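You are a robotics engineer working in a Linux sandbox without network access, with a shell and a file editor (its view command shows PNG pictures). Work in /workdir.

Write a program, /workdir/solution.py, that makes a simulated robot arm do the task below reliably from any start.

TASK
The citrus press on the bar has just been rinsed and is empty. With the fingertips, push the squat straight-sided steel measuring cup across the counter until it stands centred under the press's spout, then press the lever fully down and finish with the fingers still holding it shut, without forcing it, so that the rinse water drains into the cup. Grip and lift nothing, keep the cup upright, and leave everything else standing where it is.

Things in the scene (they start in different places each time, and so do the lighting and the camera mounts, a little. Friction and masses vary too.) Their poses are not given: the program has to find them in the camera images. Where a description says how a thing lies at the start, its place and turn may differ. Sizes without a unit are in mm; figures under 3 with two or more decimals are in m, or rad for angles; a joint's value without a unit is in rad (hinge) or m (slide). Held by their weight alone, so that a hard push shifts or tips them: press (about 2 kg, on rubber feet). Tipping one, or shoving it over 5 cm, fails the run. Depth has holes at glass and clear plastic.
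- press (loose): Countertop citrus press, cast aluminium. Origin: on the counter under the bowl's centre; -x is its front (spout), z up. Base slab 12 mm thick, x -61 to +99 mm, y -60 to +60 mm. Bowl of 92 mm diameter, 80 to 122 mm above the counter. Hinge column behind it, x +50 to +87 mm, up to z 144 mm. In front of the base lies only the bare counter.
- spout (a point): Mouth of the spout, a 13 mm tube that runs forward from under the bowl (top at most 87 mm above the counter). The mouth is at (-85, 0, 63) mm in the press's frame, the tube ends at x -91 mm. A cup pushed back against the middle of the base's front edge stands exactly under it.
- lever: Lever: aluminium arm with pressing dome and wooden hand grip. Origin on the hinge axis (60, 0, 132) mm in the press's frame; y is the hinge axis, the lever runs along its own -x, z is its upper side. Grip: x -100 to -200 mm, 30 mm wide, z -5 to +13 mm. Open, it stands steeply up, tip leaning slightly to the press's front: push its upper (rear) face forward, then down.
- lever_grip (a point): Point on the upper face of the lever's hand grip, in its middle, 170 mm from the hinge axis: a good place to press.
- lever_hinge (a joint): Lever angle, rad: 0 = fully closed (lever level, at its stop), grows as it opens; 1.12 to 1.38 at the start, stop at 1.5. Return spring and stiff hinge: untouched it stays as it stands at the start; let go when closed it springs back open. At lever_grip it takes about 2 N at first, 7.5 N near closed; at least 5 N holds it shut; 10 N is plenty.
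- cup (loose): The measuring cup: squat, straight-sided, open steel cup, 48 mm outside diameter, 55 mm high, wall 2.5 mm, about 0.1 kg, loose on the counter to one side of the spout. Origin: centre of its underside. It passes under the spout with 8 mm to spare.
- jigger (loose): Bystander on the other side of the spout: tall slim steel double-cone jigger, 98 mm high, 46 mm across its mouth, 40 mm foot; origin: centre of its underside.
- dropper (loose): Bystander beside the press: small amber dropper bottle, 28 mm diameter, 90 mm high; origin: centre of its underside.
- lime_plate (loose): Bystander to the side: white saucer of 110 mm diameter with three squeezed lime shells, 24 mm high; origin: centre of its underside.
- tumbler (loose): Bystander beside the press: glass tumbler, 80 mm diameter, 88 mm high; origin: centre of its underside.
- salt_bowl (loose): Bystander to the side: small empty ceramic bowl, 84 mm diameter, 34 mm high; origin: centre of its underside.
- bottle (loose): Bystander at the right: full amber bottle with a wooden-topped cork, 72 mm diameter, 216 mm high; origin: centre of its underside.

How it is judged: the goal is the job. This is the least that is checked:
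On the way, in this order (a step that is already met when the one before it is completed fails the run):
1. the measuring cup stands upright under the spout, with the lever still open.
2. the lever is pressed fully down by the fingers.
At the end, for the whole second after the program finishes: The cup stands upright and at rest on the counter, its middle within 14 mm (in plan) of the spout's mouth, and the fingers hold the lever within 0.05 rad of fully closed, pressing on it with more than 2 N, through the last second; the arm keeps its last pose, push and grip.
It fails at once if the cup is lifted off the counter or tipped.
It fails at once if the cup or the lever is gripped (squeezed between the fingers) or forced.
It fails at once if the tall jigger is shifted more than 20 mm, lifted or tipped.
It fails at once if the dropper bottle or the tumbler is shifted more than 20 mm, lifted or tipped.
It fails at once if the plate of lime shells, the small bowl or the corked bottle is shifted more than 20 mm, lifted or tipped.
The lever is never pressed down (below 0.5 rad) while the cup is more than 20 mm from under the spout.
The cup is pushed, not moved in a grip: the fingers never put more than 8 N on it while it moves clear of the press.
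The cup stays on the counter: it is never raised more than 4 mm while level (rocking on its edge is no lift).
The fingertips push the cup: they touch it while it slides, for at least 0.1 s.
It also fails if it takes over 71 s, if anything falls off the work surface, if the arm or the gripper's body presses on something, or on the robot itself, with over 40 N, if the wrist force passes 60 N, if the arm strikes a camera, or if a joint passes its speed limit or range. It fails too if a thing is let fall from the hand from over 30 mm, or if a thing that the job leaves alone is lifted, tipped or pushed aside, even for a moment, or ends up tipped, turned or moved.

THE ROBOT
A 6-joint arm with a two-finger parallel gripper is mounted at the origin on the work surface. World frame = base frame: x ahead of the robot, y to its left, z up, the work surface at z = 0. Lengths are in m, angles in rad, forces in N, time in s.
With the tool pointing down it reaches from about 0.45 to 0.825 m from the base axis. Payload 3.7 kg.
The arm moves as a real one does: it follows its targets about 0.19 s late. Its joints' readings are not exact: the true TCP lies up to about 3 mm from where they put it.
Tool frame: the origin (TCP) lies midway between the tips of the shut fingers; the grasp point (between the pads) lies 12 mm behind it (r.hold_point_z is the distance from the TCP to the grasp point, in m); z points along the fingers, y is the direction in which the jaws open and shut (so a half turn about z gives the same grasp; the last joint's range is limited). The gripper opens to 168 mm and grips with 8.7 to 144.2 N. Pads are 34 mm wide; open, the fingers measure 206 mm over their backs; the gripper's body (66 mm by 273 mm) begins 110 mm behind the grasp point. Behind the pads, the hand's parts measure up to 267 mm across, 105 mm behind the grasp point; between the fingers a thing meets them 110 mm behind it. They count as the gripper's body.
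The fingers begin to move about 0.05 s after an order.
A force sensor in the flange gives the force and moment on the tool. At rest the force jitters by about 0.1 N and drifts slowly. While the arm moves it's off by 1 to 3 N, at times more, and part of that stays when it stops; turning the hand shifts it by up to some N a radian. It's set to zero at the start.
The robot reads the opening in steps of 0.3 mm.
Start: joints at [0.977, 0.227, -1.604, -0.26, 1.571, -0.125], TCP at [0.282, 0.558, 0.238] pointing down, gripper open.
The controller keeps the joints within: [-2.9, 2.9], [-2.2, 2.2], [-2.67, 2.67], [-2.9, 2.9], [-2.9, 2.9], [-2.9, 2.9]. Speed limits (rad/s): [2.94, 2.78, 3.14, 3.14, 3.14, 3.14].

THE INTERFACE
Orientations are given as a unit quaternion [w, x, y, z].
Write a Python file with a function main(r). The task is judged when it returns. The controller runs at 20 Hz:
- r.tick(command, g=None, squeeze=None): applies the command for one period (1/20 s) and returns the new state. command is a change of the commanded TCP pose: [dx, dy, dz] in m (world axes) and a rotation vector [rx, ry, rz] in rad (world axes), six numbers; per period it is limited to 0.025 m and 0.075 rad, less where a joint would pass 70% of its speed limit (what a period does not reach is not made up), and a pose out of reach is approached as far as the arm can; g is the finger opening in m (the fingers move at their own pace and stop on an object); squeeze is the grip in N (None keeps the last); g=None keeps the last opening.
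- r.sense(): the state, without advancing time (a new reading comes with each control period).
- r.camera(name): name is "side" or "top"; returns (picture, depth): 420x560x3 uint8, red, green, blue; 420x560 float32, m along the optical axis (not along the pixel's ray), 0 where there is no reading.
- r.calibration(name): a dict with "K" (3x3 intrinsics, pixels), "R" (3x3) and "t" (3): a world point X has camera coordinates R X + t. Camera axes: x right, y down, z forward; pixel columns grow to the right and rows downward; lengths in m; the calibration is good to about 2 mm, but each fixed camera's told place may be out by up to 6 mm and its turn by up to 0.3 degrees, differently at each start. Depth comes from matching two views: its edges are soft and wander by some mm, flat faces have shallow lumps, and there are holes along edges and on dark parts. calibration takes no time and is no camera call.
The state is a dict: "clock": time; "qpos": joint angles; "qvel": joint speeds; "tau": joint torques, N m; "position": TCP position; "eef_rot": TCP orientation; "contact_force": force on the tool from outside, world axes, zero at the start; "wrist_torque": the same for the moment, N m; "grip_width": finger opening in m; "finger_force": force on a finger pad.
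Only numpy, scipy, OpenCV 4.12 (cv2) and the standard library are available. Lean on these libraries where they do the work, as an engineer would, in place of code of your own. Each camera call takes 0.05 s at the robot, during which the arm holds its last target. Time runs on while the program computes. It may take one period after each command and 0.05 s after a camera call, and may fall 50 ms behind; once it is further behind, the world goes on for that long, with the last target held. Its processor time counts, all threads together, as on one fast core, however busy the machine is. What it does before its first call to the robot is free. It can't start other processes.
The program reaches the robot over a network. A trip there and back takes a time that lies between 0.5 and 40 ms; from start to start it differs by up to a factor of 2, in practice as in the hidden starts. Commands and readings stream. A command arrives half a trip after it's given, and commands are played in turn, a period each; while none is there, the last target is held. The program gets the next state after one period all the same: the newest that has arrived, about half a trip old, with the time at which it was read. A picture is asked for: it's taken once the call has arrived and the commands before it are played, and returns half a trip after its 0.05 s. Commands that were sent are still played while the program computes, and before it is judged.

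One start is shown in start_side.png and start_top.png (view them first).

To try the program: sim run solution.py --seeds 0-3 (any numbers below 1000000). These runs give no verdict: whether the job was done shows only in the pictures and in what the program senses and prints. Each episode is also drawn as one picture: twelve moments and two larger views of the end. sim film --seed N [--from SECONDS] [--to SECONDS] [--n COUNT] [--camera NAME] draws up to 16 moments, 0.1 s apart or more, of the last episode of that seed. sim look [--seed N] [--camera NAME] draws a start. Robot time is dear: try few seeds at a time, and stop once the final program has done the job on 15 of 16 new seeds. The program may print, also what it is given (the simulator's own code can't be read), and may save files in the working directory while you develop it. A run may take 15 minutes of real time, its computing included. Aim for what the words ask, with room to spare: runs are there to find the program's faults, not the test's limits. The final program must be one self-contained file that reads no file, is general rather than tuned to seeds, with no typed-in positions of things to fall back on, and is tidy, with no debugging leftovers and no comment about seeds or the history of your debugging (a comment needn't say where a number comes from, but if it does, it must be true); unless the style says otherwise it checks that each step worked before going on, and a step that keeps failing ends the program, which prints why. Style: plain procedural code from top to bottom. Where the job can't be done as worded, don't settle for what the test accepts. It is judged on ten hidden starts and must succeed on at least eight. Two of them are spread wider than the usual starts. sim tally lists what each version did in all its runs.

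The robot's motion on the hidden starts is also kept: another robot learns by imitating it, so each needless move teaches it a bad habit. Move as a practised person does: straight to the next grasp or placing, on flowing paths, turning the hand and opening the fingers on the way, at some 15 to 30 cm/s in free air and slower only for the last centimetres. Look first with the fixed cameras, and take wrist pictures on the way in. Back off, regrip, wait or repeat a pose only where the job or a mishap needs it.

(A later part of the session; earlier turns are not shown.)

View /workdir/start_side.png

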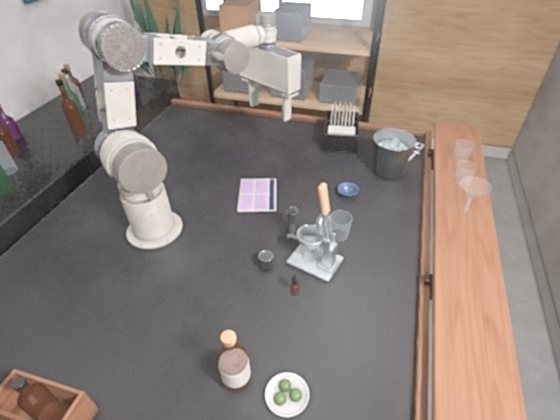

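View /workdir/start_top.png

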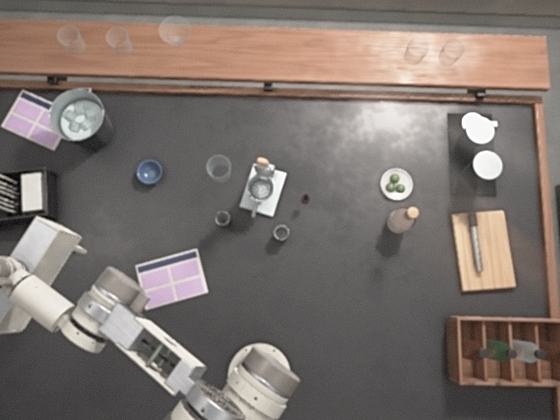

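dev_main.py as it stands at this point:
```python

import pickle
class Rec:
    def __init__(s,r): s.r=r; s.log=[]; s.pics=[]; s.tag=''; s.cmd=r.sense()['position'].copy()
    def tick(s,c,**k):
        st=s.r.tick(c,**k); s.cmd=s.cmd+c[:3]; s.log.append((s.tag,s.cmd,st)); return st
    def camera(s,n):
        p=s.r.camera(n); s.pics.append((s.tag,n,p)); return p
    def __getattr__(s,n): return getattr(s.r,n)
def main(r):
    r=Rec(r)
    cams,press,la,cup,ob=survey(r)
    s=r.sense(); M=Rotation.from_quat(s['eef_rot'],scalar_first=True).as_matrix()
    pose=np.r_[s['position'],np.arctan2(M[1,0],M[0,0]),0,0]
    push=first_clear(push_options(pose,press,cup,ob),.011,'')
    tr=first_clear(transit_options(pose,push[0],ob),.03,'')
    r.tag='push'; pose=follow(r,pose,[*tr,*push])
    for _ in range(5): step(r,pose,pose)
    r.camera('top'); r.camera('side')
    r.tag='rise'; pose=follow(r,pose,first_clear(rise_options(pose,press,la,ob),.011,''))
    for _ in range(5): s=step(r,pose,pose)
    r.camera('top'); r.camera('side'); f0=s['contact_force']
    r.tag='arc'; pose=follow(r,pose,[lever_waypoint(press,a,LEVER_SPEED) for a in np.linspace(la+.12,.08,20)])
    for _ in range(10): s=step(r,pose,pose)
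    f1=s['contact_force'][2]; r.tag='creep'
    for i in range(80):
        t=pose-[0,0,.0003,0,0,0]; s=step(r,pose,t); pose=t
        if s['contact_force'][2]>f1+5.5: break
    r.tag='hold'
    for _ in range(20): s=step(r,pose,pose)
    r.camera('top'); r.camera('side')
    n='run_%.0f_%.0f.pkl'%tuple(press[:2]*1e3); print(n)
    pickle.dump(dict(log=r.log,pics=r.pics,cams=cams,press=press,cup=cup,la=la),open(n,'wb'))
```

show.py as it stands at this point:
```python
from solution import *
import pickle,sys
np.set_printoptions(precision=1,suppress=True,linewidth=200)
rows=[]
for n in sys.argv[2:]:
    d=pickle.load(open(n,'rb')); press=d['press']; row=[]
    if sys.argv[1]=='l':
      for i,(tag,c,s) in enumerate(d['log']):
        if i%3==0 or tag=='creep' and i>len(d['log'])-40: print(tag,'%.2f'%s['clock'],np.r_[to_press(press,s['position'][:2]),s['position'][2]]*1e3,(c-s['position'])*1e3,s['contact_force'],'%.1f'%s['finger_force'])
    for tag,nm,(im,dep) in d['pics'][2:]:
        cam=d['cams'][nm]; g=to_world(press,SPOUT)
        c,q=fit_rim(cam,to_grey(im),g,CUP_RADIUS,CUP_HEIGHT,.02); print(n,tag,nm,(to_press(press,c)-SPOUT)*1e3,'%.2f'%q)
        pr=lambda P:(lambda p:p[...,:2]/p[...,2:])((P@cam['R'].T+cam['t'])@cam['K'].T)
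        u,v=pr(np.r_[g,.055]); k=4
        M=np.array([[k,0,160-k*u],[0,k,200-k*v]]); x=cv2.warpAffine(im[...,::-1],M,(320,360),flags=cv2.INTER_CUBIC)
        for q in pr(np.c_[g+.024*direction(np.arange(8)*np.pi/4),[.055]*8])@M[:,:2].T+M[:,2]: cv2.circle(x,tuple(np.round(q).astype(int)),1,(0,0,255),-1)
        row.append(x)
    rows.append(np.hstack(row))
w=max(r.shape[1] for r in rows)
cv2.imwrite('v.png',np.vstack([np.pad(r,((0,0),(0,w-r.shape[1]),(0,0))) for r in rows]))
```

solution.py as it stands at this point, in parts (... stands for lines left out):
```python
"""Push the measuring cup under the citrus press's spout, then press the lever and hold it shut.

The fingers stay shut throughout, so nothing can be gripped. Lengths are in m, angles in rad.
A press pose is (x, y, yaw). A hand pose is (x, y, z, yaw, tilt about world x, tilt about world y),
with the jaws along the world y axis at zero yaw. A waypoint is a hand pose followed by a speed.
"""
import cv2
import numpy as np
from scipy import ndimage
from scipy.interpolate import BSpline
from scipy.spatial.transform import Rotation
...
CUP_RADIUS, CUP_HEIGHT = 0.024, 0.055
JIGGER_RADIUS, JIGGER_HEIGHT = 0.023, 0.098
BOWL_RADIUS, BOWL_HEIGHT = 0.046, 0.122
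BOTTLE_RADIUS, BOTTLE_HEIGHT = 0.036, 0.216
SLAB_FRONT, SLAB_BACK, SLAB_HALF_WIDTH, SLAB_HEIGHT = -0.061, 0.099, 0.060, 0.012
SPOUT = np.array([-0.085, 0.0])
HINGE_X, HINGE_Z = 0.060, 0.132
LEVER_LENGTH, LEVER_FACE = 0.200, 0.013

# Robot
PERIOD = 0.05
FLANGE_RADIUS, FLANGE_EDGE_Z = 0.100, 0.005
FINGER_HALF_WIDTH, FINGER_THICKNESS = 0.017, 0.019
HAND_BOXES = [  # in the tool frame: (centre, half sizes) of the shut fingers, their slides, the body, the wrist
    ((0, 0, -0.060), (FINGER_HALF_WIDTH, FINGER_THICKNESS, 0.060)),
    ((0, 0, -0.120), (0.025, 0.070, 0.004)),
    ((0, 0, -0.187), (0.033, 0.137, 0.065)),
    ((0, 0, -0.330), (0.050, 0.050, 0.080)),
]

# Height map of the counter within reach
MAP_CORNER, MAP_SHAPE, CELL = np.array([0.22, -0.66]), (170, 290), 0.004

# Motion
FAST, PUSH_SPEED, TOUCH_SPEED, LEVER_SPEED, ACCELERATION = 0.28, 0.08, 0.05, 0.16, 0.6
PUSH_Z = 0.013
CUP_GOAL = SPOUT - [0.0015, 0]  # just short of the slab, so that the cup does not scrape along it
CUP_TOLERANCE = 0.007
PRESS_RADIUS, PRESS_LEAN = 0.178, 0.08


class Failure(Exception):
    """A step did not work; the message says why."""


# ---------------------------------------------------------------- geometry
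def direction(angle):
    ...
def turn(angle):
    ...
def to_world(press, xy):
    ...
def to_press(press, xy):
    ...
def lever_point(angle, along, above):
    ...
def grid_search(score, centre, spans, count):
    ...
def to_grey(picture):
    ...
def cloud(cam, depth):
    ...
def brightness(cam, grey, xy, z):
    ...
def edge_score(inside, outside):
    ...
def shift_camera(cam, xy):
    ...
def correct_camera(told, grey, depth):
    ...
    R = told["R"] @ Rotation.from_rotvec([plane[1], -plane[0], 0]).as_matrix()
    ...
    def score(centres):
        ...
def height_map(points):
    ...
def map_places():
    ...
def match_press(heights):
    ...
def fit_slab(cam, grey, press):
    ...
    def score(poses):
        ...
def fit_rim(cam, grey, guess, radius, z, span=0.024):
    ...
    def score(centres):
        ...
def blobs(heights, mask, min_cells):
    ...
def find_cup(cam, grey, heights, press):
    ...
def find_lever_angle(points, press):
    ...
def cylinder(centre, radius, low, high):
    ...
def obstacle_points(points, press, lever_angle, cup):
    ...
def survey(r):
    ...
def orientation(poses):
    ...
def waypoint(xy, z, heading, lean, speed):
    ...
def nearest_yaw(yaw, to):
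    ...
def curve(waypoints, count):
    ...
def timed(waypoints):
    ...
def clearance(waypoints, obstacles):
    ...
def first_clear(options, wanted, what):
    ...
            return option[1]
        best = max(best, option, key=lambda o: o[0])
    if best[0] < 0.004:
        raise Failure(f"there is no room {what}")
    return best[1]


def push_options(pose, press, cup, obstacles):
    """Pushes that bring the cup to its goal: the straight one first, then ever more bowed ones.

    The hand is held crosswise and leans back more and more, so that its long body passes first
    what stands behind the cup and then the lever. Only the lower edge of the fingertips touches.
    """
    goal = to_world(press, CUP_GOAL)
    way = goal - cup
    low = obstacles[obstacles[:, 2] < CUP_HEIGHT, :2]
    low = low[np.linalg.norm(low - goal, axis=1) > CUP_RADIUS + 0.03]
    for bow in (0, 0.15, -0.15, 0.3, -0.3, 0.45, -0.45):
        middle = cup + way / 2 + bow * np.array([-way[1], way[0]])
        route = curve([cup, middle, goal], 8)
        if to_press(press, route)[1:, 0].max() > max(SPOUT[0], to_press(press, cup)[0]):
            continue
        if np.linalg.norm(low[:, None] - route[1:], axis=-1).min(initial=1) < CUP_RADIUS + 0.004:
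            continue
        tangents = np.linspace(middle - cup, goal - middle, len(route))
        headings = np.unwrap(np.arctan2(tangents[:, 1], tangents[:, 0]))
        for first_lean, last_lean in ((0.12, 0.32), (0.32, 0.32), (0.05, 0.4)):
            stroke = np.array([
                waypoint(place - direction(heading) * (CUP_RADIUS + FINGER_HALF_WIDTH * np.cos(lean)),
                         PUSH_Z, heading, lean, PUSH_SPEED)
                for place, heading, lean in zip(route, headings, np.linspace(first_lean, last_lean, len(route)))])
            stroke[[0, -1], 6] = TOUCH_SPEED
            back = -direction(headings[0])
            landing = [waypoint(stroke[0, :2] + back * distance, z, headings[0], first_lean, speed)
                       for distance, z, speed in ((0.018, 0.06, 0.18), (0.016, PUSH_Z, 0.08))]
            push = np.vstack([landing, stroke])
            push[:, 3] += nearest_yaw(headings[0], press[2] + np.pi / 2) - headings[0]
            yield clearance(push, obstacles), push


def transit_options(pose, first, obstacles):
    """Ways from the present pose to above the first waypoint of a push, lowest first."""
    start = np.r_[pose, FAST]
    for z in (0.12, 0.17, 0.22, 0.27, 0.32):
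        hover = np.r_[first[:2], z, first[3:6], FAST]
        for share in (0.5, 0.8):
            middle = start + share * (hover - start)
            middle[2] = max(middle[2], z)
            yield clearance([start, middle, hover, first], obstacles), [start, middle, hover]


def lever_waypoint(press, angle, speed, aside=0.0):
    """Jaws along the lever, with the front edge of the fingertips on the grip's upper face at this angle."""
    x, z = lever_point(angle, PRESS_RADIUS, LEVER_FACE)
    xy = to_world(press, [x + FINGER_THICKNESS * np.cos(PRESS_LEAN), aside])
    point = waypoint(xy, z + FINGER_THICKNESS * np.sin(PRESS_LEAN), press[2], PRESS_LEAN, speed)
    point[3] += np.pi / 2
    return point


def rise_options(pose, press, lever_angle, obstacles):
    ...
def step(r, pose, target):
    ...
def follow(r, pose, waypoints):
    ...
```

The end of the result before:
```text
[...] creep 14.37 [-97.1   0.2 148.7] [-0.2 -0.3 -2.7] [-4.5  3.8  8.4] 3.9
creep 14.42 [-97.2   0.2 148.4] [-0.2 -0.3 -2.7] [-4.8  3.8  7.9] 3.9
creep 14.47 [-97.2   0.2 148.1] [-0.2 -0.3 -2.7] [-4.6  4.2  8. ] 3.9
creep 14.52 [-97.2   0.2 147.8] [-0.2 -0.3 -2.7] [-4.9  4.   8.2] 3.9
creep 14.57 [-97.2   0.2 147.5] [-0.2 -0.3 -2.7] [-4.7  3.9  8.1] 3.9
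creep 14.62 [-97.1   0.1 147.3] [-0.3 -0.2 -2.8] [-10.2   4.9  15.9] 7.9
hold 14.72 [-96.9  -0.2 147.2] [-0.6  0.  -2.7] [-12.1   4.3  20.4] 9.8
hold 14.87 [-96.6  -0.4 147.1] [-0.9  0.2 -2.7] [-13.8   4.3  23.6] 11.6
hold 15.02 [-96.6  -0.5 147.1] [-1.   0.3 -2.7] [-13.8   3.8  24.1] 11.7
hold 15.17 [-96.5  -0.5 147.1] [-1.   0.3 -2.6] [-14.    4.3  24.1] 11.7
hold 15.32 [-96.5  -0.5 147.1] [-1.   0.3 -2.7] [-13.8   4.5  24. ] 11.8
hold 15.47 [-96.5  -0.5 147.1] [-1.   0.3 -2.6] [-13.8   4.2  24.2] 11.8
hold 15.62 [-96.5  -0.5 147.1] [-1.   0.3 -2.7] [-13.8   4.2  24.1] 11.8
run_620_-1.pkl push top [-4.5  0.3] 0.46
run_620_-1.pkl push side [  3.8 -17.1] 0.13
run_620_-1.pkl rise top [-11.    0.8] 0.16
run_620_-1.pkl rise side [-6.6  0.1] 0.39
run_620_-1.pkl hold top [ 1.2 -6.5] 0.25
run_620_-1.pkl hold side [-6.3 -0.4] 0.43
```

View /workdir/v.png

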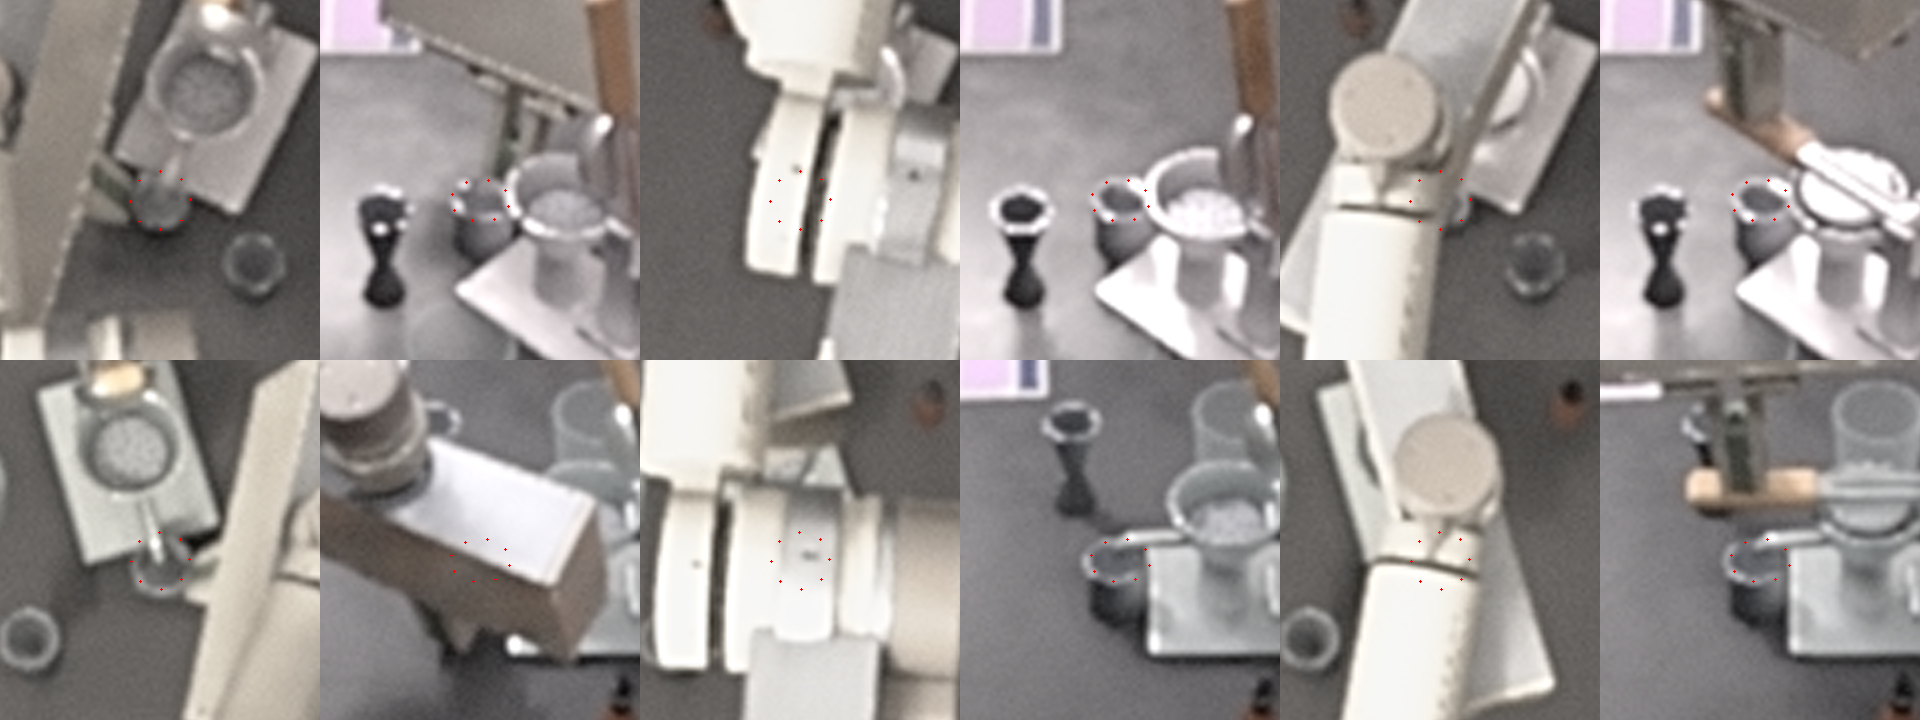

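```bash
cd /workdir; python3 - <<'E'
import re
s=open('solution.py').read()
s=s.replace('''The fingers stay shut throughout, so nothing can be gripped. Lengths are in m, angles in rad.
''','''The fingertips push the cup slightly parted, which keeps it centred but is far too narrow to grip it,
and press the lever shut together. Lengths are in m, angles in rad, forces in N.
''')
s=s.replace('''FINGER_HALF_WIDTH, FINGER_THICKNESS = 0.017, 0.019
''','''FINGER_HALF_WIDTH, FINGER_THICKNESS = 0.017, 0.019
PUSH_GAP = 0.014
''').replace("of the shut fingers, their","of the fingers, their").replace("(FINGER_HALF_WIDTH, FINGER_THICKNESS, 0.060)","(FINGER_HALF_WIDTH, FINGER_THICKNESS + PUSH_GAP / 2, 0.060)")
s=s.replace("PUSH_Z = 0.013","PUSH_Z = 0.016")
s=s.replace('''CUP_TOLERANCE = 0.007
PRESS_RADIUS, PRESS_LEAN = 0.178, 0.08
''','''CUP_TOLERANCE = 0.008
PUSH_ATTEMPTS = 3
PUSH_FORCE_LIMIT, LEVER_FORCE_LIMIT, BUMP_FORCE = 4.0, 14.0, 15.0
PRESS_RADIUS, PRESS_LEAN = 0.178, 0.08
CREEP_FROM_ANGLE, CREEP_SPEED, HOLD_FORCE = 0.016, 0.0025, 9.5
''')
s=s.replace("def push_options(pose, press","def push_options(press")
s=s.replace('''    way = goal - cup
''','''    way = goal - cup
    nest = np.sqrt(CUP_RADIUS ** 2 - (PUSH_GAP / 2) ** 2)  # from the cup's axis to the fingers' edges
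''').replace("(CUP_RADIUS + FINGER_HALF_WIDTH * np.cos(lean))","(nest + FINGER_HALF_WIDTH * np.cos(lean))")
s=s.replace("((0.018, 0.06, 0.18), (0.016, PUSH_Z, 0.08))","((0.020, 0.06, 0.18), (0.018, PUSH_Z, 0.08))")
a=s.index("def transit_options"); b=s.index("def lever_waypoint")
s=s[:a]+'''def transit_options(lead_in, first, obstacles):
    """Ways through the lead-in waypoints to above the first waypoint of a push, lowest first."""
    for z in (0.12, 0.17, 0.22, 0.27, 0.32):
        hover = np.r_[first[:2], z, first[3:6], FAST]
        for share in (0.5, 0.8):
            middle = lead_in[-1] + share * (hover - lead_in[-1])
            middle[2] = max(middle[2], z)
            way = [*lead_in, middle, hover]
            yield clearance([*way[len(lead_in) - 1:], first], obstacles), way


'''+s[b:]
s=s[:s.index("def step(")]+'''def finger_load(state):
    """Force on the fingers together; the robot reports the mean of the two."""
    return 2 * state["finger_force"]


def step(r, pose, target, opening):
    turning = (orientation(target) * orientation(pose).inv()).as_rotvec()[0]
    return r.tick(np.r_[target[:3] - pose[:3], turning], g=opening, squeeze=10)


def follow(r, pose, waypoints, opening, load_limit):
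    """Move along the waypoints, stopping early at the load limit. Returns the pose and the states on the way."""
    states = [r.sense()]
    for target in timed(waypoints):
        states.append(step(r, pose, target, opening))
        pose = target
        if finger_load(states[-1]) > load_limit:
            break
        if np.linalg.norm(states[-1]["contact_force"] - states[-6:][0]["contact_force"]) > BUMP_FORCE:
            raise Failure("the hand bumped into something")
    return pose, states


def starting_pose(state):
    axes = Rotation.from_quat(state["eef_rot"], scalar_first=True).as_matrix()
    return np.r_[state["position"], np.arctan2(axes[1, 0], axes[0, 0]), 0, 0]


# ---------------------------------------------------------------- the job

def locate_pushed_cup(r, cam, press, felt_to_the_end):
    """Where the cup stands after a push, by the side camera: the arm hides it from the top one."""
    picture, depth = r.camera("side")
    grey = to_grey(picture)
    cup, quality = fit_rim(cam, grey, to_world(press, SPOUT), CUP_RADIUS, CUP_HEIGHT, 0.014)
    if quality > 0.3:
        return cup
    if felt_to_the_end:
        print("The cup's rim is hard to see under the spout, but the fingers felt the cup all the way there.")
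        return to_world(press, CUP_GOAL)
    points = cloud(cam, depth)
    return find_cup(cam, grey, height_map(points[points[:, 2] < BOWL_HEIGHT]), press)


def place_cup(r, side_cam, press, lever_angle, cup, obstacles):
    """Push the cup under the spout and bring the fingers behind the lever. Returns the hand's pose."""
    pose = starting_pose(r.sense())
    lead_in = [np.r_[pose, FAST]]
    for _ in range(PUSH_ATTEMPTS):
        push = first_clear(push_options(press, cup, obstacles), 0.009, "to push the cup")
        transit = first_clear(transit_options(lead_in, push[0], obstacles), 0.03, "to reach behind the cup")
        pose, states = follow(r, pose, [*transit, *push], PUSH_GAP, PUSH_FORCE_LIMIT)
        felt_to_the_end = (np.allclose(pose, push[-1, :6])
                           and np.median([finger_load(state) for state in states[-8:]]) > 0.05)

        rise = first_clear(rise_options(pose, press, lever_angle, obstacles), 0.009, "to reach behind the lever")
        pose, _ = follow(r, pose, rise, 0.0, LEVER_FORCE_LIMIT)
        if not np.allclose(pose, rise[-1][:6]):
            raise Failure("the fingers were blocked on their way to the lever")

        cup = locate_pushed_cup(r, side_cam, press, felt_to_the_end)
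        miss = np.linalg.norm(to_press(press, cup) - SPOUT)
        print(f"The cup stands {miss * 1000:.1f} mm from under the spout.")
        if miss < CUP_TOLERANCE:
            return pose
        lead_in = rise[:2:-1]
    raise Failure(f"the cup is not under the spout after {PUSH_ATTEMPTS} pushes")


def close_lever(r, pose, press, lever_angle):
    """Swing the lever down along its arc, creep onto its stop and settle there at the holding force."""
    force_zero = r.sense()["contact_force"]
    arc = [lever_waypoint(press, angle, LEVER_SPEED) for angle in np.linspace(lever_angle + 0.12, CREEP_FROM_ANGLE, 20)]
    pose, states = follow(r, pose, arc, 0.0, LEVER_FORCE_LIMIT)
    state = states[-1]
    if finger_load(state) < 2:
        raise Failure("the fingers are not on the lever")

    def descend(distance):
        """One period downwards, giving way sideways so that the fingers do not drag on the grip."""
        drag = (state["contact_force"] - force_zero)[:2]
        target = pose + np.r_[np.clip(drag, -8, 8) * 4e-6, -distance, 0, 0, 0]
        return target, step(r, pose, target, 0.0)

    # The spring's force grows slowly as the lever closes; at the stop the force leaps.
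    closed_z = lever_waypoint(press, 0, 0)[2]
    loads = [finger_load(state)]
    while loads[-1] < LEVER_FORCE_LIMIT and (len(loads) < 8 or loads[-1] < max(loads[-8:-2]) + 0.5):
        if pose[2] < closed_z - 0.012:
            raise Failure("the lever's stop is not where it should be")
        pose, state = descend(CREEP_SPEED * PERIOD)
        loads.append(finger_load(state))
    wanted = max(HOLD_FORCE, min(loads[-8:]) + 1.5)

    # The arm lags behind its target: take back the travel that is still under way, then trim the force.
    for distance in (-CREEP_SPEED * 0.15, 0, 0, 0):
        pose, state = descend(distance)
    steady = 0
    for _ in range(round(8 / PERIOD)):
        excess = finger_load(state) - wanted
        steady = steady + 1 if abs(excess) < 0.7 else 0
        if steady == 6:
            break
        pose, state = descend(-excess * 7e-6)
    else:
        raise Failure("the force on the lever does not settle")
    if abs(state["position"][2] - closed_z) > 0.006:
        raise Failure("the lever is blocked short of closed")
    print(f"The lever is held at its stop with {finger_load(state):.1f} N.")


def main(r):
    try:
        cams, press, lever_angle, cup, obstacles = survey(r)
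        pose = place_cup(r, cams["side"], press, lever_angle, cup, obstacles)
        close_lever(r, pose, press, lever_angle)
    except Failure as why:
        print(f"Stopped: {why}.")
'''
open('solution.py','w').write(s)
E
cat > dev_main.py <<'E'

import pickle
class Rec:
    def __init__(s,r): s.r=r; s.log=[]; s.pics=[]; s.tag=''; s.cmd=r.sense()['position'].copy()
    def tick(s,c,**k):
        st=s.r.tick(c,**k); s.cmd=s.cmd+c[:3]; s.log.append((s.tag,s.cmd,st)); return st
    def camera(s,n):
        p=s.r.camera(n); s.pics.append((s.tag,n,p)); s.tag='p%d'%len(s.pics); return p
    def __getattr__(s,n): return getattr(s.r,n)
_main=main; _survey=survey; S=[]
def survey(r):
    S.extend(_survey(r)); return S
def main(r):
    r=Rec(r); _main(r)
    for _ in range(20): s=r.tick(np.zeros(6))
    r.camera('side')
    if not S: pickle.dump(r.pics,open('failed.pkl','wb')); return
    cams,press,la,cup,ob=S
    n='run_%.0f_%.0f.pkl'%tuple(press[:2]*1e3); 
    L=np.array([2*x[2]['finger_force'] for x in r.log]); t=np.array([x[0] for x in r.log])
    print(n,'yaw %.0f'%np.degrees(press[2]),'cup',np.round(to_press(press,cup)*1e3),'push peak %.2f lever peak %.1f end %.1f z %.1f'%(L[t=='p2'].max(),L.max(),L[-1],s['position'][2]*1e3),np.round(s['contact_force'],1))
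    pickle.dump(dict(log=r.log,pics=r.pics,cams=cams,press=press,cup=cup,la=la,cal={n:r.calibration(n) for n in cams}),open(n,'wb'))
E
rm run_*.pkl; cat solution.py dev_main.py > dev.py; sim run dev.py --seeds 0-1
sed -i "s/if i%3==0 or tag=='creep' and i>len(d\['log'\])-40:/if tag=='p2' and s['position'][2]<.03 and i%2==0 or i>len(d['log'])-85:/; s/'%.1f'%s\['finger_force'\]/'%.2f %.1f'%(2*s['finger_force'],s['grip_width']*1e3)/" show.py
python3 show.py l run_*.pkl
```

```text
seed 0: ran (18.76 s, 0.19 s of it while the program computed)
  peaks (forces smoothed over 0.04 s; joint_speed as a share of its limit): {'wrist_N': 16.18, 'joint_speed': 0.25}
  printed:
    The cup stands 3.4 mm from under the spout.
    The lever is held at its stop with 9.8 N.
    run_604_-43.pkl yaw -26 cup [-107.  108.] push peak 0.57 lever peak 14.8 end 9.7 z 147.4 [-2.  -1.3  9.2]
seed 1: ran (19.72 s, 0.17 s of it while the program computed)
  peaks (forces smoothed over 0.04 s; joint_speed as a share of its limit): {'wrist_N': 16.42, 'joint_speed': 0.26}
  printed:
    The cup stands 3.7 mm from under the spout.
    The lever is held at its stop with 8.9 N.
    run_620_-1.pkl yaw 15 cup [-139.  -96.] push peak 0.56 lever peak 14.7 end 9.0 z 147.4 [-0.1  5.7 10.1]
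seed 0 drawn, picture: /workdir/pics/film_25_0.png
seed 1 drawn, picture: /workdir/pics/film_25_1.png
2 run
p2 3.41 [-102.1  163.    22.3] [ -6.  -10.8  -6.3] [-0.4  0.  -2. ] 0.00 13.8
p2 3.51 [-102.5  157.8   18.1] [ -6.2 -10.2  -2.2] [ 1.   0.5 -2.6] 0.00 13.8
p2 3.61 [-102.6  152.4   17.2] [-6.4 -8.6 -1.2] [ 0.2 -0.1 -3.1] 0.00 13.8
p2 3.71 [-102.8  147.7   17.6] [-6.8 -7.6 -1.6] [ 0.7 -0.7 -1.5] 0.57 13.8
p2 3.81 [-103.7  143.6   17.6] [-6.9 -7.6 -1.6] [ 0.7 -0.5 -1.8] 0.18 13.8
p2 3.91 [-104.9  139.5   17.2] [-6.9 -8.1 -1.2] [ 1.1  0.6 -1.6] 0.29 13.8
p2 4.01 [-106.2  135.3   16.8] [-6.8 -8.6 -0.8] [ 0.2  1.3 -1.3] 0.30 13.8
p2 4.11 [-107.2  130.8   16.6] [-6.7 -8.8 -0.7] [ 0.5  0.2 -0.8] 0.30 13.8
p2 4.21 [-108.2  126.2   16.6] [-6.5 -8.9 -0.6] [ 0.5  0.2 -1.3] 0.25 13.8
p2 4.31 [-109.   121.5   16.6] [-6.2 -9.  -0.6] [-0.3  0.3 -2.7] 0.21 13.8
p2 4.41 [-109.8  116.9   16.5] [-6.  -9.  -0.5] [-1.4  1.2 -1.9] 0.19 13.8
p2 4.51 [-110.4  112.3   16.5] [-5.8 -9.1 -0.5] [-0.7  0.1 -2.2] 0.19 13.8
p2 4.61 [-110.9  107.7   16.5] [-5.6 -9.2 -0.5] [-1.4  0.7 -1.9] 0.19 13.8
p2 4.71 [-111.3  103.1   16.5] [-5.3 -9.3 -0.5] [-1.6 -0.3 -1.4] 0.19 13.8
p2 4.81 [-111.7   98.5   16.5] [-5.1 -9.4 -0.5] [-2.  -0.4 -2.4] 0.19 13.8
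p2 4.91 [-111.9   93.9   16.5] [-4.9 -9.5 -0.5] [-1.1  0.1 -2.3] 0.19 13.8
p2 5.01 [-112.    89.4   16.5] [-4.7 -9.6 -0.5] [-1.6 -0.3 -2.4] 0.19 13.8
p2 5.11 [-111.9   84.8   16.5] [-4.5 -9.7 -0.5] [-3.5 -0.  -2.9] 0.19 13.8
p2 5.21 [-111.8   80.2   16.5] [-4.2 -9.9 -0.5] [-2.5 -0.8 -2.8] 0.19 13.8
p2 5.31 [-111.6   75.6   16.5] [ -4.  -10.   -0.5] [-2.1 -0.4 -3.7] 0.19 13.8
p2 5.41 [-111.2   71.1   16.5] [ -3.8 -10.1  -0.5] [-3.5  0.8 -3.3] 0.19 13.8
p2 5.51 [-110.7   66.5   16.5] [ -3.5 -10.2  -0.5] [-3.6 -0.7 -2.4] 0.19 13.8
p2 5.61 [-110.1   61.9   16.5] [ -3.2 -10.3  -0.5] [-3.5  0.6 -2.3] 0.19 13.8
p2 5.71 [-109.3   57.3   16.5] [ -2.9 -10.   -0.5] [-2.9 -1.2 -2.2] 0.19 13.8
p2 5.81 [-108.5   52.9   16.5] [-2.5 -9.5 -0.5] [-3.5  0.3 -2.8] 0.18 13.8
p2 5.91 [-107.6   48.6   16.5] [-2.3 -8.9 -0.5] [-3.8 -0.8 -2.7] 0.19 13.8
p2 6.01 [-106.6   44.7   16.7] [-2.2 -8.2 -0.7] [-4.1  0.5 -2.7] 0.19 13.8
p2 6.11 [-105.6   41.2   17.1] [-1.9 -6.3 -1.1] [-4.3 -0.1 -2.8] 0.18 13.8
p2 6.21 [-104.9   38.1   17.1] [-1.2 -1.6  1.4] [-4.7 -1.2 -2.8] 0.28 13.8
p2 6.31 [-105.    36.2   16.7] [-0.4  3.8  9.8] [-5.3 -0.9 -3.8] 0.07 3.8
p2 6.41 [-106.    35.9   18. ] [ 0.6  7.6 22.6] [-4.1 -1.4 -4.2] 0.01 0.3
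p2 6.51 [-108.5   37.7   24.3] [ 2.   8.3 34. ] [-6.9 -1.8 -5.2] 0.00 0.3
p3 13.20 [-97.9   1.5 147.3] [-1.5 -0.4 -2.5] [-6.5  0.6 14.4] 14.41 0.3
p3 13.25 [-97.9   1.5 147.3] [-1.5 -0.4 -2.4] [-6.6  0.5 14.3] 14.37 0.3
p3 13.30 [-97.9   1.5 147.3] [-1.6 -0.4 -2.4] [-6.6  0.2 13.7] 14.34 0.3
p3 13.35 [-97.9   1.5 147.3] [-1.6 -0.4 -2.4] [-6.5  0.4 14.3] 14.31 0.3
p3 13.40 [-97.9   1.5 147.3] [-1.6 -0.4 -2.3] [-6.5  0.4 13.6] 13.85 0.3
p3 13.45 [-97.9   1.5 147.3] [-1.6 -0.4 -2.3] [-5.7  0.4 12.9] 12.89 0.3
p3 13.50 [-98.    1.5 147.3] [-1.6 -0.4 -2.3] [-4.5  0.1 11.5] 11.77 0.3
p3 13.55 [-98.    1.5 147.4] [-1.6 -0.4 -2.3] [-3.8 -0.  10.5] 10.68 0.3
p3 13.60 [-98.    1.5 147.4] [-1.6 -0.3 -2.3] [-3.  -0.4  9.8] 9.97 0.3
p3 13.65 [-98.    1.5 147.4] [-1.6 -0.3 -2.3] [-2.  -0.2  8.8] 9.11 0.3
p3 13.70 [-98.    1.5 147.4] [-1.6 -0.3 -2.4] [-1.2 -0.5  8.2] 8.49 0.3
p3 13.75 [-98.    1.4 147.4] [-1.6 -0.3 -2.4] [-1.2 -0.6  7.9] 8.04 0.3
p3 13.80 [-98.    1.4 147.4] [-1.6 -0.3 -2.4] [-0.7 -0.8  7.5] 7.74 0.3
p3 13.85 [-98.    1.4 147.4] [-1.6 -0.3 -2.4] [-0.3 -0.7  7.3] 7.57 0.3
p3 13.90 [-98.    1.4 147.4] [-1.6 -0.3 -2.4] [-0.3 -0.8  7.5] 7.54 0.3
p3 13.95 [-98.    1.4 147.4] [-1.6 -0.3 -2.4] [-0.4 -0.5  7.4] 7.59 0.3
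p3 14.00 [-98.    1.4 147.4] [-1.6 -0.3 -2.4] [-0.  -0.6  7.4] 7.63 0.3
p3 14.05 [-98.    1.4 147.4] [-1.6 -0.3 -2.4] [-0.4 -0.6  7.4] 7.68 0.3
p3 14.10 [-98.    1.4 147.4] [-1.5 -0.3 -2.5] [-0.3 -0.6  7.8] 7.73 0.3
p3 14.15 [-98.    1.4 147.4] [-1.5 -0.2 -2.5] [-0.2 -0.5  7.6] 7.76 0.3
p3 14.20 [-98.    1.4 147.4] [-1.5 -0.2 -2.5] [ 0.1 -0.6  7.5] 7.80 0.3
p3 14.25 [-98.    1.4 147.4] [-1.5 -0.2 -2.5] [-0.2 -0.7  7.9] 7.84 0.3
p3 14.30 [-98.    1.4 147.4] [-1.5 -0.2 -2.5] [ 0.1 -0.6  7.7] 7.87 0.3
p3 14.35 [-98.1   1.4 147.4] [-1.5 -0.2 -2.5] [ 0.1 -1.   7.8] 7.83 0.3
p3 14.40 [-98.1   1.4 147.4] [-1.5 -0.2 -2.5] [ 0.4 -1.   7.4] 7.76 0.3
p3 14.45 [-98.1   1.4 147.4] [-1.5 -0.2 -2.5] [ 0.1 -1.1  7.6] 7.71 0.3
p3 14.50 [-98.1   1.4 147.4] [-1.5 -0.2 -2.5] [ 0.3 -0.8  7.5] 7.69 0.3
p3 14.55 [-98.1   1.4 147.4] [-1.5 -0.2 -2.6] [ 0.2 -1.   7.6] 7.68 0.3
p3 14.60 [-98.1   1.4 147.4] [-1.5 -0.2 -2.6] [ 0.5 -0.8  7.7] 7.68 0.3
p3 14.65 [-98.1   1.4 147.4] [-1.5 -0.2 -2.6] [ 0.3 -1.2  7.4] 7.67 0.3
p3 14.70 [-98.1   1.4 147.4] [-1.5 -0.2 -2.6] [ 0.6 -1.4  7.8] 7.67 0.3
p3 14.75 [-98.1   1.4 147.4] [-1.5 -0.2 -2.6] [ 0.3 -1.3  7.5] 7.67 0.3
p3 14.80 [-98.1   1.4 147.4] [-1.5 -0.2 -2.6] [ 0.4 -1.4  7.3] 7.66 0.3
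p3 14.85 [-98.1   1.4 147.4] [-1.5 -0.2 -2.6] [ 0.5 -1.5  7.6] 7.65 0.3
p3 14.90 [-98.1   1.4 147.4] [-1.5 -0.2 -2.7] [ 0.3 -1.4  7.5] 7.64 0.3
p3 14.95 [-98.1   1.4 147.4] [-1.5 -0.2 -2.7] [ 0.5 -1.3  7.2] 7.64 0.3
p3 15.00 [-98.1   1.4 147.4] [-1.5 -0.2 -2.7] [ 0.5 -1.4  7.3] 7.64 0.3
p3 15.05 [-98.1   1.4 147.4] [-1.4 -0.2 -2.7] [ 0.7 -1.4  7.6] 7.63 0.3
p3 15.10 [-98.1   1.4 147.4] [-1.4 -0.2 -2.7] [ 0.9 -1.1  7.5] 7.63 0.3
p3 15.15 [-98.1   1.4 147.4] [-1.4 -0.2 -2.7] [ 0.2 -1.3  7.3] 7.63 0.3
p3 15.20 [-98.1   1.4 147.4] [-1.4 -0.2 -2.7] [ 0.4 -1.6  7.4] 7.62 0.3
p3 15.25 [-98.1   1.4 147.4] [-1.4 -0.1 -2.7] [ 0.7 -1.3  7.7] 7.61 0.3
p3 15.30 [-98.1   1.4 147.4] [-1.4 -0.1 -2.8] [ 0.9 -1.4  7.3] 7.59 0.3
p3 15.35 [-98.1   1.4 147.4] [-1.4 -0.1 -2.8] [ 0.7 -1.7  7.6] 7.58 0.3
p3 15.40 [-98.1   1.4 147.4] [-1.4 -0.1 -2.8] [ 0.7 -1.4  7.3] 7.56 0.3
p3 15.45 [-98.1   1.4 147.4] [-1.4 -0.1 -2.8] [ 0.9 -1.3  7.4] 7.55 0.3
p3 15.50 [-98.1   1.4 147.4] [-1.4 -0.1 -2.8] [ 0.9 -1.7  7.1] 7.52 0.3
p3 15.55 [-98.1   1.4 147.4] [-1.4 -0.1 -2.8] [ 0.4 -1.8  6.9] 7.32 0.3
p3 15.60 [-98.1   1.4 147.4] [-1.4 -0.1 -2.9] [ 0.3 -2.   7.2] 7.26 0.3
p3 15.65 [-98.1   1.4 147.4] [-1.4 -0.1 -2.9] [ 0.5 -1.8  6.9] 7.18 0.3
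p3 15.70 [-98.1   1.5 147.4] [-1.4 -0.1 -2.9] [ 0.2 -1.5  7.1] 7.14 0.3
p3 15.75 [-98.1   1.4 147.4] [-1.4 -0.1 -2.9] [ 0.5 -1.7  7. ] 7.47 0.3
p3 15.80 [-98.1   1.5 147.4] [-1.4 -0.1 -2.9] [ 0.2 -1.5  7.1] 7.50 0.3
p3 15.85 [-98.1   1.5 147.4] [-1.4 -0.1 -2.9] [ 0.1 -1.4  7.4] 7.49 0.3
p3 15.90 [-98.1   1.5 147.4] [-1.4 -0.1 -2.9] [ 0.2 -1.6  7.1] 7.49 0.3
p3 15.95 [-98.1   1.5 147.4] [-1.4 -0.1 -3. ] [ 0.1 -1.3  7.3] 7.49 0.3
p3 16.00 [-98.1   1.5 147.4] [-1.4 -0.1 -3. ] [ 0.1 -1.5  7.3] 7.53 0.3
p3 16.05 [-98.    1.5 147.4] [-1.4 -0.1 -3. ] [-0.7 -1.5  7.8] 8.18 0.3
p3 16.10 [-98.    1.5 147.4] [-1.4 -0.1 -3. ] [-0.6 -1.2  8.8] 8.85 0.3
p3 16.15 [-98.    1.5 147.4] [-1.4 -0.1 -3. ] [-1.5 -1.4  8.9] 9.25 0.3
p3 16.20 [-98.    1.5 147.4] [-1.4 -0.1 -3. ] [-1.6 -1.4  9. ] 9.47 0.3
p3 16.25 [-98.    1.5 147.4] [-1.4 -0.1 -3. ] [-1.7 -1.3  9.2] 9.61 0.3
p3 16.30 [-98.    1.5 147.4] [-1.4 -0.1 -3. ] [-1.8 -1.5  9.2] 9.71 0.3
p3 16.35 [-98.    1.5 147.4] [-1.4 -0.1 -3. ] [-2.1 -1.1  9.5] 9.77 0.3
p3 16.40 [-98.    1.5 147.4] [-1.4 -0.1 -3. ] [-2.3 -1.4  9.4] 9.77 0.3
p3 16.45 [-98.    1.5 147.4] [-1.4 -0.1 -3. ] [-2.1 -1.3  9.3] 9.74 0.3
p3 16.50 [-98.    1.5 147.4] [-1.4 -0.1 -3. ] [-2.1 -1.2  9.3] 9.72 0.3
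p3 16.55 [-98.    1.5 147.4] [-1.4 -0.1 -3. ] [-2.2 -1.   9.6] 9.71 0.3
p3 16.60 [-98.    1.5 147.4] [-1.4 -0.1 -3. ] [-2.1 -1.4  9.7] 9.70 0.3
p3 16.65 [-98.    1.5 147.4] [-1.4 -0.1 -3. ] [-2.1 -1.3  9.5] 9.70 0.3
p3 16.70 [-98.    1.5 147.4] [-1.4 -0.1 -3. ] [-2.  -1.4  9.4] 9.70 0.3
p3 16.75 [-98.    1.5 147.4] [-1.4 -0.1 -3. ] [-2.3 -1.1  9.5] 9.70 0.3
p3 16.80 [-98.    1.5 147.4] [-1.4 -0.1 -3. ] [-2.  -1.3  9.7] 9.70 0.3
p3 16.85 [-98.    1.5 147.4] [-1.4 -0.1 -3. ] [-2.2 -1.1  9.5] 9.70 0.3
p3 16.90 [-98.    1.5 147.4] [-1.4 -0.1 -3. ] [-2.  -1.1  9.5] 9.70 0.3
p3 16.95 [-98.    1.5 147.4] [-1.4 -0.1 -3. ] [-2.  -1.3  9.6] 9.70 0.3
p3 17.00 [-98.    1.5 147.4] [-1.4 -0.1 -3. ] [-2.1 -1.3  9.6] 9.70 0.3
p3 17.05 [-98.    1.5 147.4] [-1.4 -0.1 -3. ] [-2.  -1.5  9.4] 9.70 0.3
p3 17.10 [-98.    1.5 147.4] [-1.4 -0.1 -3. ] [-1.9 -1.1  9.5] 9.70 0.3
p3 17.15 [-98.    1.5 147.4] [-1.4 -0.1 -3. ] [-2.4 -1.6  9.3] 9.70 0.3
p3 17.20 [-98.    1.5 147.4] [-1.4 -0.1 -3. ] [-2.  -1.5  9.6] 9.70 0.3
p3 17.25 [-98.    1.5 147.4] [-1.4 -0.1 -3. ] [-2.6 -1.1  9.4] 9.70 0.3
p3 17.30 [-98.    1.5 147.4] [-1.4 -0.1 -3. ] [-2.3 -1.6  9.4] 9.70 0.3
p3 17.35 [-98.    1.5 147.4] [-1.4 -0.1 -3. ] [-2.  -1.3  9.2] 9.70 0.3
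run_604_-43.pkl p2 side [-3.   1.6] 0.64
run_604_-43.pkl p3 side [-3.   2.5] 0.61
p2 4.68 [-166.5 -145.4   24.6] [ 3.4 11.8 -8.6] [ 1.2 -0.4 -1.8] 0.00 13.8
p2 4.78 [-164.2 -140.9   19.3] [ 3.7 12.3 -3.3] [ 0.9  0.1 -1.6] 0.00 13.8
p2 4.88 [-160.5 -135.8   18.2] [ 2.8 12.  -2.2] [ 1.1  0.1 -0.5] 0.00 13.8
p2 4.98 [-157.  -130.8   18.3] [ 2.1 12.3 -2.3] [ 0.3 -0.6  0.6] 0.00 13.8
p2 5.08 [-154.1 -125.7   18. ] [ 2.4 13.4 -2. ] [ 0.2  1.  -0.2] 0.27 13.8
p2 5.18 [-151.1 -120.5   17.8] [ 2.5 14.6 -1.8] [0.9 0.1 0.9] 0.29 13.8
p2 5.28 [-148.1 -114.4   17.3] [ 2.9 15.  -1.3] [ 0.4 -0.5 -1. ] 0.32 13.8
p2 5.38 [-144.9 -108.    16.9] [ 3.2 15.  -0.9] [ 0.4 -0.6 -1. ] 0.32 13.8
p2 5.48 [-141.6 -101.5   16.7] [ 3.4 14.9 -0.7] [ 0.7  0.4 -0.5] 0.30 13.8
p2 5.58 [-138.1  -95.1   16.6] [ 3.4 14.8 -0.6] [ 1.   0.1 -0.9] 0.24 13.8
p2 5.68 [-134.7  -88.7   16.6] [ 3.5 14.8 -0.6] [ 0.9  0.3 -1.4] 0.23 13.8
p2 5.78 [-131.2  -82.3   16.5] [ 3.5 14.8 -0.5] [ 1.1 -0.1 -1.5] 0.23 13.8
p2 5.88 [-127.8  -75.9   16.5] [ 3.5 14.8 -0.5] [ 0.4  0.2 -1.3] 0.23 13.8
p2 5.98 [-124.4  -69.4   16.4] [ 3.7 14.7 -0.4] [-1.1 -1.2 -1.3] 0.22 13.8
p2 6.08 [-121.1  -62.9   16.2] [ 3.9 14.5 -0.2] [ 1.8 -0.8 -0.6] 0.23 13.8
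p2 6.18 [-117.5  -56.6   16.3] [ 3.6 14.  -0.3] [ 0.7 -0.3 -0.9] 0.23 13.8
p2 6.28 [-114.1  -50.5   16.4] [ 3.2 12.8 -0.4] [ 0.6 -0.2 -1.7] 0.22 13.8
p2 6.38 [-110.9  -44.8   16.4] [ 2.7 10.8 -0.4] [ 0.1 -0.2 -1.5] 0.22 13.8
p2 6.48 [-108.1  -39.7   16.4] [1.3 5.5 0.2] [ 1.4 -0.5 -2.1] 0.21 13.8
p2 6.58 [-106.3  -36.2   16.4] [-0.3 -1.2  5.3] [ 0.7  0.4 -1.5] 0.31 8.7
p2 6.68 [-106.4  -34.8   16.8] [-0.8 -6.3 15.9] [ 0.7 -0.3 -2.1] 0.13 1.0
p2 6.78 [-108.6  -35.    20.5] [ 0.3 -9.2 28.4] [-0.3  1.1 -3.7] 0.00 0.3
p3 14.17 [-97.8  -0.3 147.4] [-1.3 -0.1 -2.2] [1.4 5.4 9.5] 8.27 0.3
p3 14.22 [-97.8  -0.3 147.4] [-1.3 -0.1 -2.2] [1.4 5.5 9. ] 8.30 0.3
p3 14.27 [-97.8  -0.3 147.4] [-1.3 -0.1 -2.2] [1.4 5.5 9.3] 8.31 0.3
p3 14.32 [-97.8  -0.3 147.4] [-1.3 -0.1 -2.3] [1.1 5.3 9.3] 8.31 0.3
p3 14.37 [-97.8  -0.3 147.4] [-1.3 -0.1 -2.3] [1.3 5.6 9.2] 8.31 0.3
p3 14.42 [-97.8  -0.3 147.4] [-1.3 -0.1 -2.3] [1.1 5.5 9.1] 8.31 0.3
p3 14.47 [-97.8  -0.3 147.4] [-1.2 -0.1 -2.3] [1.2 5.6 9.3] 8.31 0.3
p3 14.52 [-97.8  -0.3 147.4] [-1.2 -0.1 -2.3] [1.2 5.6 9.4] 8.31 0.3
p3 14.57 [-97.8  -0.3 147.4] [-1.2 -0.1 -2.3] [0.9 5.3 9.5] 8.31 0.3
p3 14.62 [-97.8  -0.3 147.4] [-1.2 -0.1 -2.3] [1.2 5.6 9.3] 8.31 0.3
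p3 14.67 [-97.8  -0.3 147.4] [-1.2 -0.  -2.3] [1.5 5.5 9.4] 8.31 0.3
p3 14.72 [-97.8  -0.3 147.4] [-1.2 -0.  -2.3] [1.2 5.4 9.4] 8.31 0.3
p3 14.77 [-97.8  -0.3 147.4] [-1.2 -0.  -2.3] [1.5 5.6 9.5] 8.31 0.3
p3 14.82 [-97.8  -0.3 147.4] [-1.2 -0.  -2.3] [1.2 5.3 9.3] 8.31 0.3
p3 14.87 [-97.8  -0.3 147.4] [-1.2 -0.  -2.3] [1.1 5.6 9.2] 8.31 0.3
p3 14.92 [-97.8  -0.3 147.4] [-1.2 -0.  -2.4] [1.3 5.7 9.3] 8.31 0.3
p3 14.97 [-97.8  -0.3 147.4] [-1.2 -0.  -2.4] [1.3 5.6 9.3] 8.31 0.3
p3 15.02 [-97.8  -0.3 147.4] [-1.2 -0.  -2.4] [1.3 5.1 9.5] 8.31 0.3
p3 15.07 [-97.8  -0.3 147.4] [-1.2 -0.  -2.4] [1.3 5.7 9.5] 8.31 0.3
p3 15.12 [-97.8  -0.3 147.4] [-1.2 -0.  -2.4] [1.  5.7 9.4] 8.31 0.3
p3 15.17 [-97.8  -0.3 147.4] [-1.2 -0.  -2.4] [1.1 5.6 9.4] 8.31 0.3
p3 15.22 [-97.8  -0.3 147.4] [-1.2 -0.  -2.4] [1.2 5.7 9.3] 8.31 0.3
p3 15.27 [-97.8  -0.3 147.4] [-1.2 -0.  -2.4] [1.1 5.6 9.6] 8.31 0.3
p3 15.32 [-97.8  -0.3 147.4] [-1.2 -0.  -2.4] [1.5 5.7 9.3] 8.31 0.3
p3 15.37 [-97.8  -0.3 147.4] [-1.2 -0.  -2.4] [1.3 5.3 9.6] 8.31 0.3
p3 15.42 [-97.8  -0.3 147.4] [-1.2 -0.  -2.4] [1.4 5.4 9.4] 8.31 0.3
p3 15.47 [-97.8  -0.3 147.4] [-1.2 -0.  -2.4] [1.5 5.4 9.5] 8.31 0.3
p3 15.52 [-97.8  -0.3 147.4] [-1.2 -0.  -2.5] [1.5 5.6 9.3] 8.31 0.3
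p3 15.57 [-97.8  -0.3 147.4] [-1.2 -0.  -2.5] [1.3 5.5 9.2] 8.31 0.3
p3 15.62 [-97.8  -0.3 147.4] [-1.2 -0.  -2.5] [1.4 5.5 9.4] 8.31 0.3
p3 15.67 [-97.8  -0.3 147.4] [-1.2 -0.  -2.5] [1.2 5.4 9.3] 8.31 0.3
p3 15.72 [-97.8  -0.3 147.4] [-1.2 -0.  -2.5] [1.6 5.6 9.3] 8.31 0.3
p3 15.77 [-97.8  -0.3 147.4] [-1.2 -0.  -2.5] [1.5 5.6 9.4] 8.31 0.3
p3 15.82 [-97.8  -0.3 147.4] [-1.2 -0.  -2.5] [1.6 5.4 9.2] 8.31 0.3
p3 15.87 [-97.8  -0.3 147.4] [-1.2 -0.  -2.5] [1.4 5.3 9.3] 8.31 0.3
p3 15.92 [-97.8  -0.3 147.4] [-1.2 -0.  -2.5] [1.4 5.8 9.5] 8.31 0.3
p3 15.97 [-97.8  -0.3 147.4] [-1.1 -0.  -2.5] [1.2 5.8 9.4] 8.31 0.3
p3 16.02 [-97.8  -0.3 147.4] [-1.1 -0.  -2.5] [1.5 5.5 9.4] 8.31 0.3
p3 16.07 [-97.8  -0.3 147.4] [-1.1 -0.  -2.5] [1.2 5.6 9.3] 8.31 0.3
p3 16.12 [-97.8  -0.3 147.4] [-1.1 -0.  -2.6] [1.2 5.6 9.2] 8.31 0.3
p3 16.17 [-97.8  -0.3 147.4] [-1.1  0.  -2.6] [1.2 5.7 9.3] 8.13 0.3
p3 16.22 [-97.8  -0.3 147.4] [-1.1  0.  -2.6] [1.2 5.2 9.6] 8.52 0.3
p3 16.27 [-97.8  -0.3 147.4] [-1.1  0.  -2.6] [0.8 5.6 9.7] 8.60 0.3
p3 16.32 [-97.8  -0.3 147.4] [-1.1  0.  -2.6] [1.  5.8 9.8] 8.61 0.3
p3 16.37 [-97.8  -0.3 147.4] [-1.1  0.  -2.6] [0.8 5.4 9.7] 8.61 0.3
p3 16.42 [-97.8  -0.4 147.4] [-1.1  0.  -2.6] [1.  5.7 9.5] 8.61 0.3
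p3 16.47 [-97.8  -0.4 147.4] [-1.1  0.  -2.6] [0.9 5.6 9.8] 8.63 0.3
p3 16.52 [-97.8  -0.4 147.4] [-1.1  0.  -2.6] [0.6 5.5 9.6] 8.63 0.3
p3 16.57 [-97.8  -0.4 147.4] [-1.1  0.  -2.6] [0.5 5.5 9.8] 8.64 0.3
p3 16.62 [-97.8  -0.4 147.4] [-1.1  0.  -2.6] [0.8 5.9 9.9] 8.65 0.3
p3 16.67 [-97.8  -0.4 147.4] [-1.1  0.  -2.6] [0.7 5.6 9.6] 8.66 0.3
p3 16.72 [-97.8  -0.4 147.4] [-1.1  0.  -2.6] [0.7 5.8 9.9] 8.68 0.3
p3 16.77 [-97.8  -0.4 147.4] [-1.1  0.  -2.6] [0.4 5.4 9.8] 8.70 0.3
p3 16.82 [-97.8  -0.4 147.4] [-1.1  0.  -2.6] [ 0.2  5.5 10.1] 8.71 0.3
p3 16.87 [-97.8  -0.4 147.4] [-1.1  0.  -2.7] [0.7 5.4 9.9] 8.73 0.3
p3 16.92 [-97.8  -0.4 147.4] [-1.1  0.  -2.7] [ 0.5  5.6 10. ] 8.75 0.3
p3 16.97 [-97.8  -0.4 147.4] [-1.1  0.  -2.7] [0.6 5.5 9.9] 8.77 0.3
p3 17.02 [-97.8  -0.4 147.4] [-1.1  0.  -2.7] [0.4 5.7 9.8] 8.79 0.3
p3 17.07 [-97.8  -0.4 147.4] [-1.1  0.  -2.7] [0.2 5.5 9.7] 8.81 0.3
p3 17.12 [-97.7  -0.4 147.4] [-1.1  0.  -2.7] [0.4 5.5 9.9] 8.83 0.3
p3 17.17 [-97.7  -0.4 147.4] [-1.1  0.  -2.7] [0.1 5.2 9.9] 8.85 0.3
p3 17.22 [-97.7  -0.4 147.4] [-1.1  0.  -2.7] [ 0.1  5.5 10.1] 8.87 0.3
p3 17.27 [-97.7  -0.4 147.4] [-1.1  0.  -2.7] [0.3 5.6 9.9] 8.90 0.3
p3 17.32 [-97.7  -0.4 147.4] [-1.1  0.  -2.7] [ 0.2  5.7 10.2] 8.93 0.3
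p3 17.37 [-97.7  -0.4 147.4] [-1.1  0.  -2.7] [0.5 5.4 9.9] 8.95 0.3
p3 17.42 [-97.7  -0.4 147.4] [-1.1  0.  -2.7] [ 0.   5.9 10. ] 8.98 0.3
p3 17.47 [-97.7  -0.4 147.4] [-1.1  0.  -2.7] [ 0.1  5.6 10.1] 9.00 0.3
p3 17.52 [-97.7  -0.4 147.4] [-1.1  0.  -2.7] [ 0.3  5.5 10.1] 9.01 0.3
p3 17.57 [-97.7  -0.4 147.4] [-1.1  0.  -2.7] [ 0.2  5.5 10.3] 9.02 0.3
p3 17.62 [-97.7  -0.4 147.4] [-1.1  0.  -2.7] [ 0.   5.7 10.1] 9.03 0.3
p3 17.67 [-97.7  -0.4 147.4] [-1.1  0.  -2.7] [-0.   5.7 10.1] 9.03 0.3
p3 17.72 [-97.7  -0.4 147.4] [-1.1  0.  -2.7] [ 0.2  5.6 10.1] 9.03 0.3
p3 17.77 [-97.7  -0.4 147.4] [-1.1  0.  -2.7] [-0.   5.4 10.1] 9.04 0.3
p3 17.82 [-97.7  -0.4 147.4] [-1.1  0.  -2.7] [-0.1  5.5 10. ] 9.04 0.3
p3 17.87 [-97.7  -0.4 147.4] [-1.1  0.  -2.7] [ 0.2  5.7 10.2] 9.04 0.3
p3 17.92 [-97.7  -0.4 147.4] [-1.1  0.  -2.7] [ 0.4  5.8 10.2] 9.04 0.3
p3 17.97 [-97.7  -0.4 147.4] [-1.1  0.  -2.7] [ 0.3  5.8 10.2] 9.04 0.3
p3 18.02 [-97.7  -0.4 147.4] [-1.1  0.  -2.7] [ 0.1  5.6 10.2] 9.04 0.3
p3 18.07 [-97.7  -0.4 147.4] [-1.1  0.  -2.7] [ 0.   5.8 10.3] 9.04 0.3
p3 18.12 [-97.7  -0.4 147.4] [-1.1  0.  -2.7] [ 0.3  5.5 10.2] 9.04 0.3
p3 18.17 [-97.7  -0.4 147.4] [-1.1  0.  -2.7] [ 0.1  5.6 10.3] 9.04 0.3
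p3 18.22 [-97.7  -0.4 147.4] [-1.1  0.  -2.7] [ 0.2  5.8 10.4] 9.04 0.3
p3 18.27 [-97.7  -0.4 147.4] [-1.1  0.  -2.7] [ 0.2  5.6 10. ] 9.04 0.3
p3 18.32 [-97.7  -0.4 147.4] [-1.1  0.  -2.7] [-0.1  5.7 10.1] 9.04 0.3
run_620_-1.pkl p2 side [-3.7  0.1] 0.35
run_620_-1.pkl p3 side [-3.  -0.5] 0.37
```

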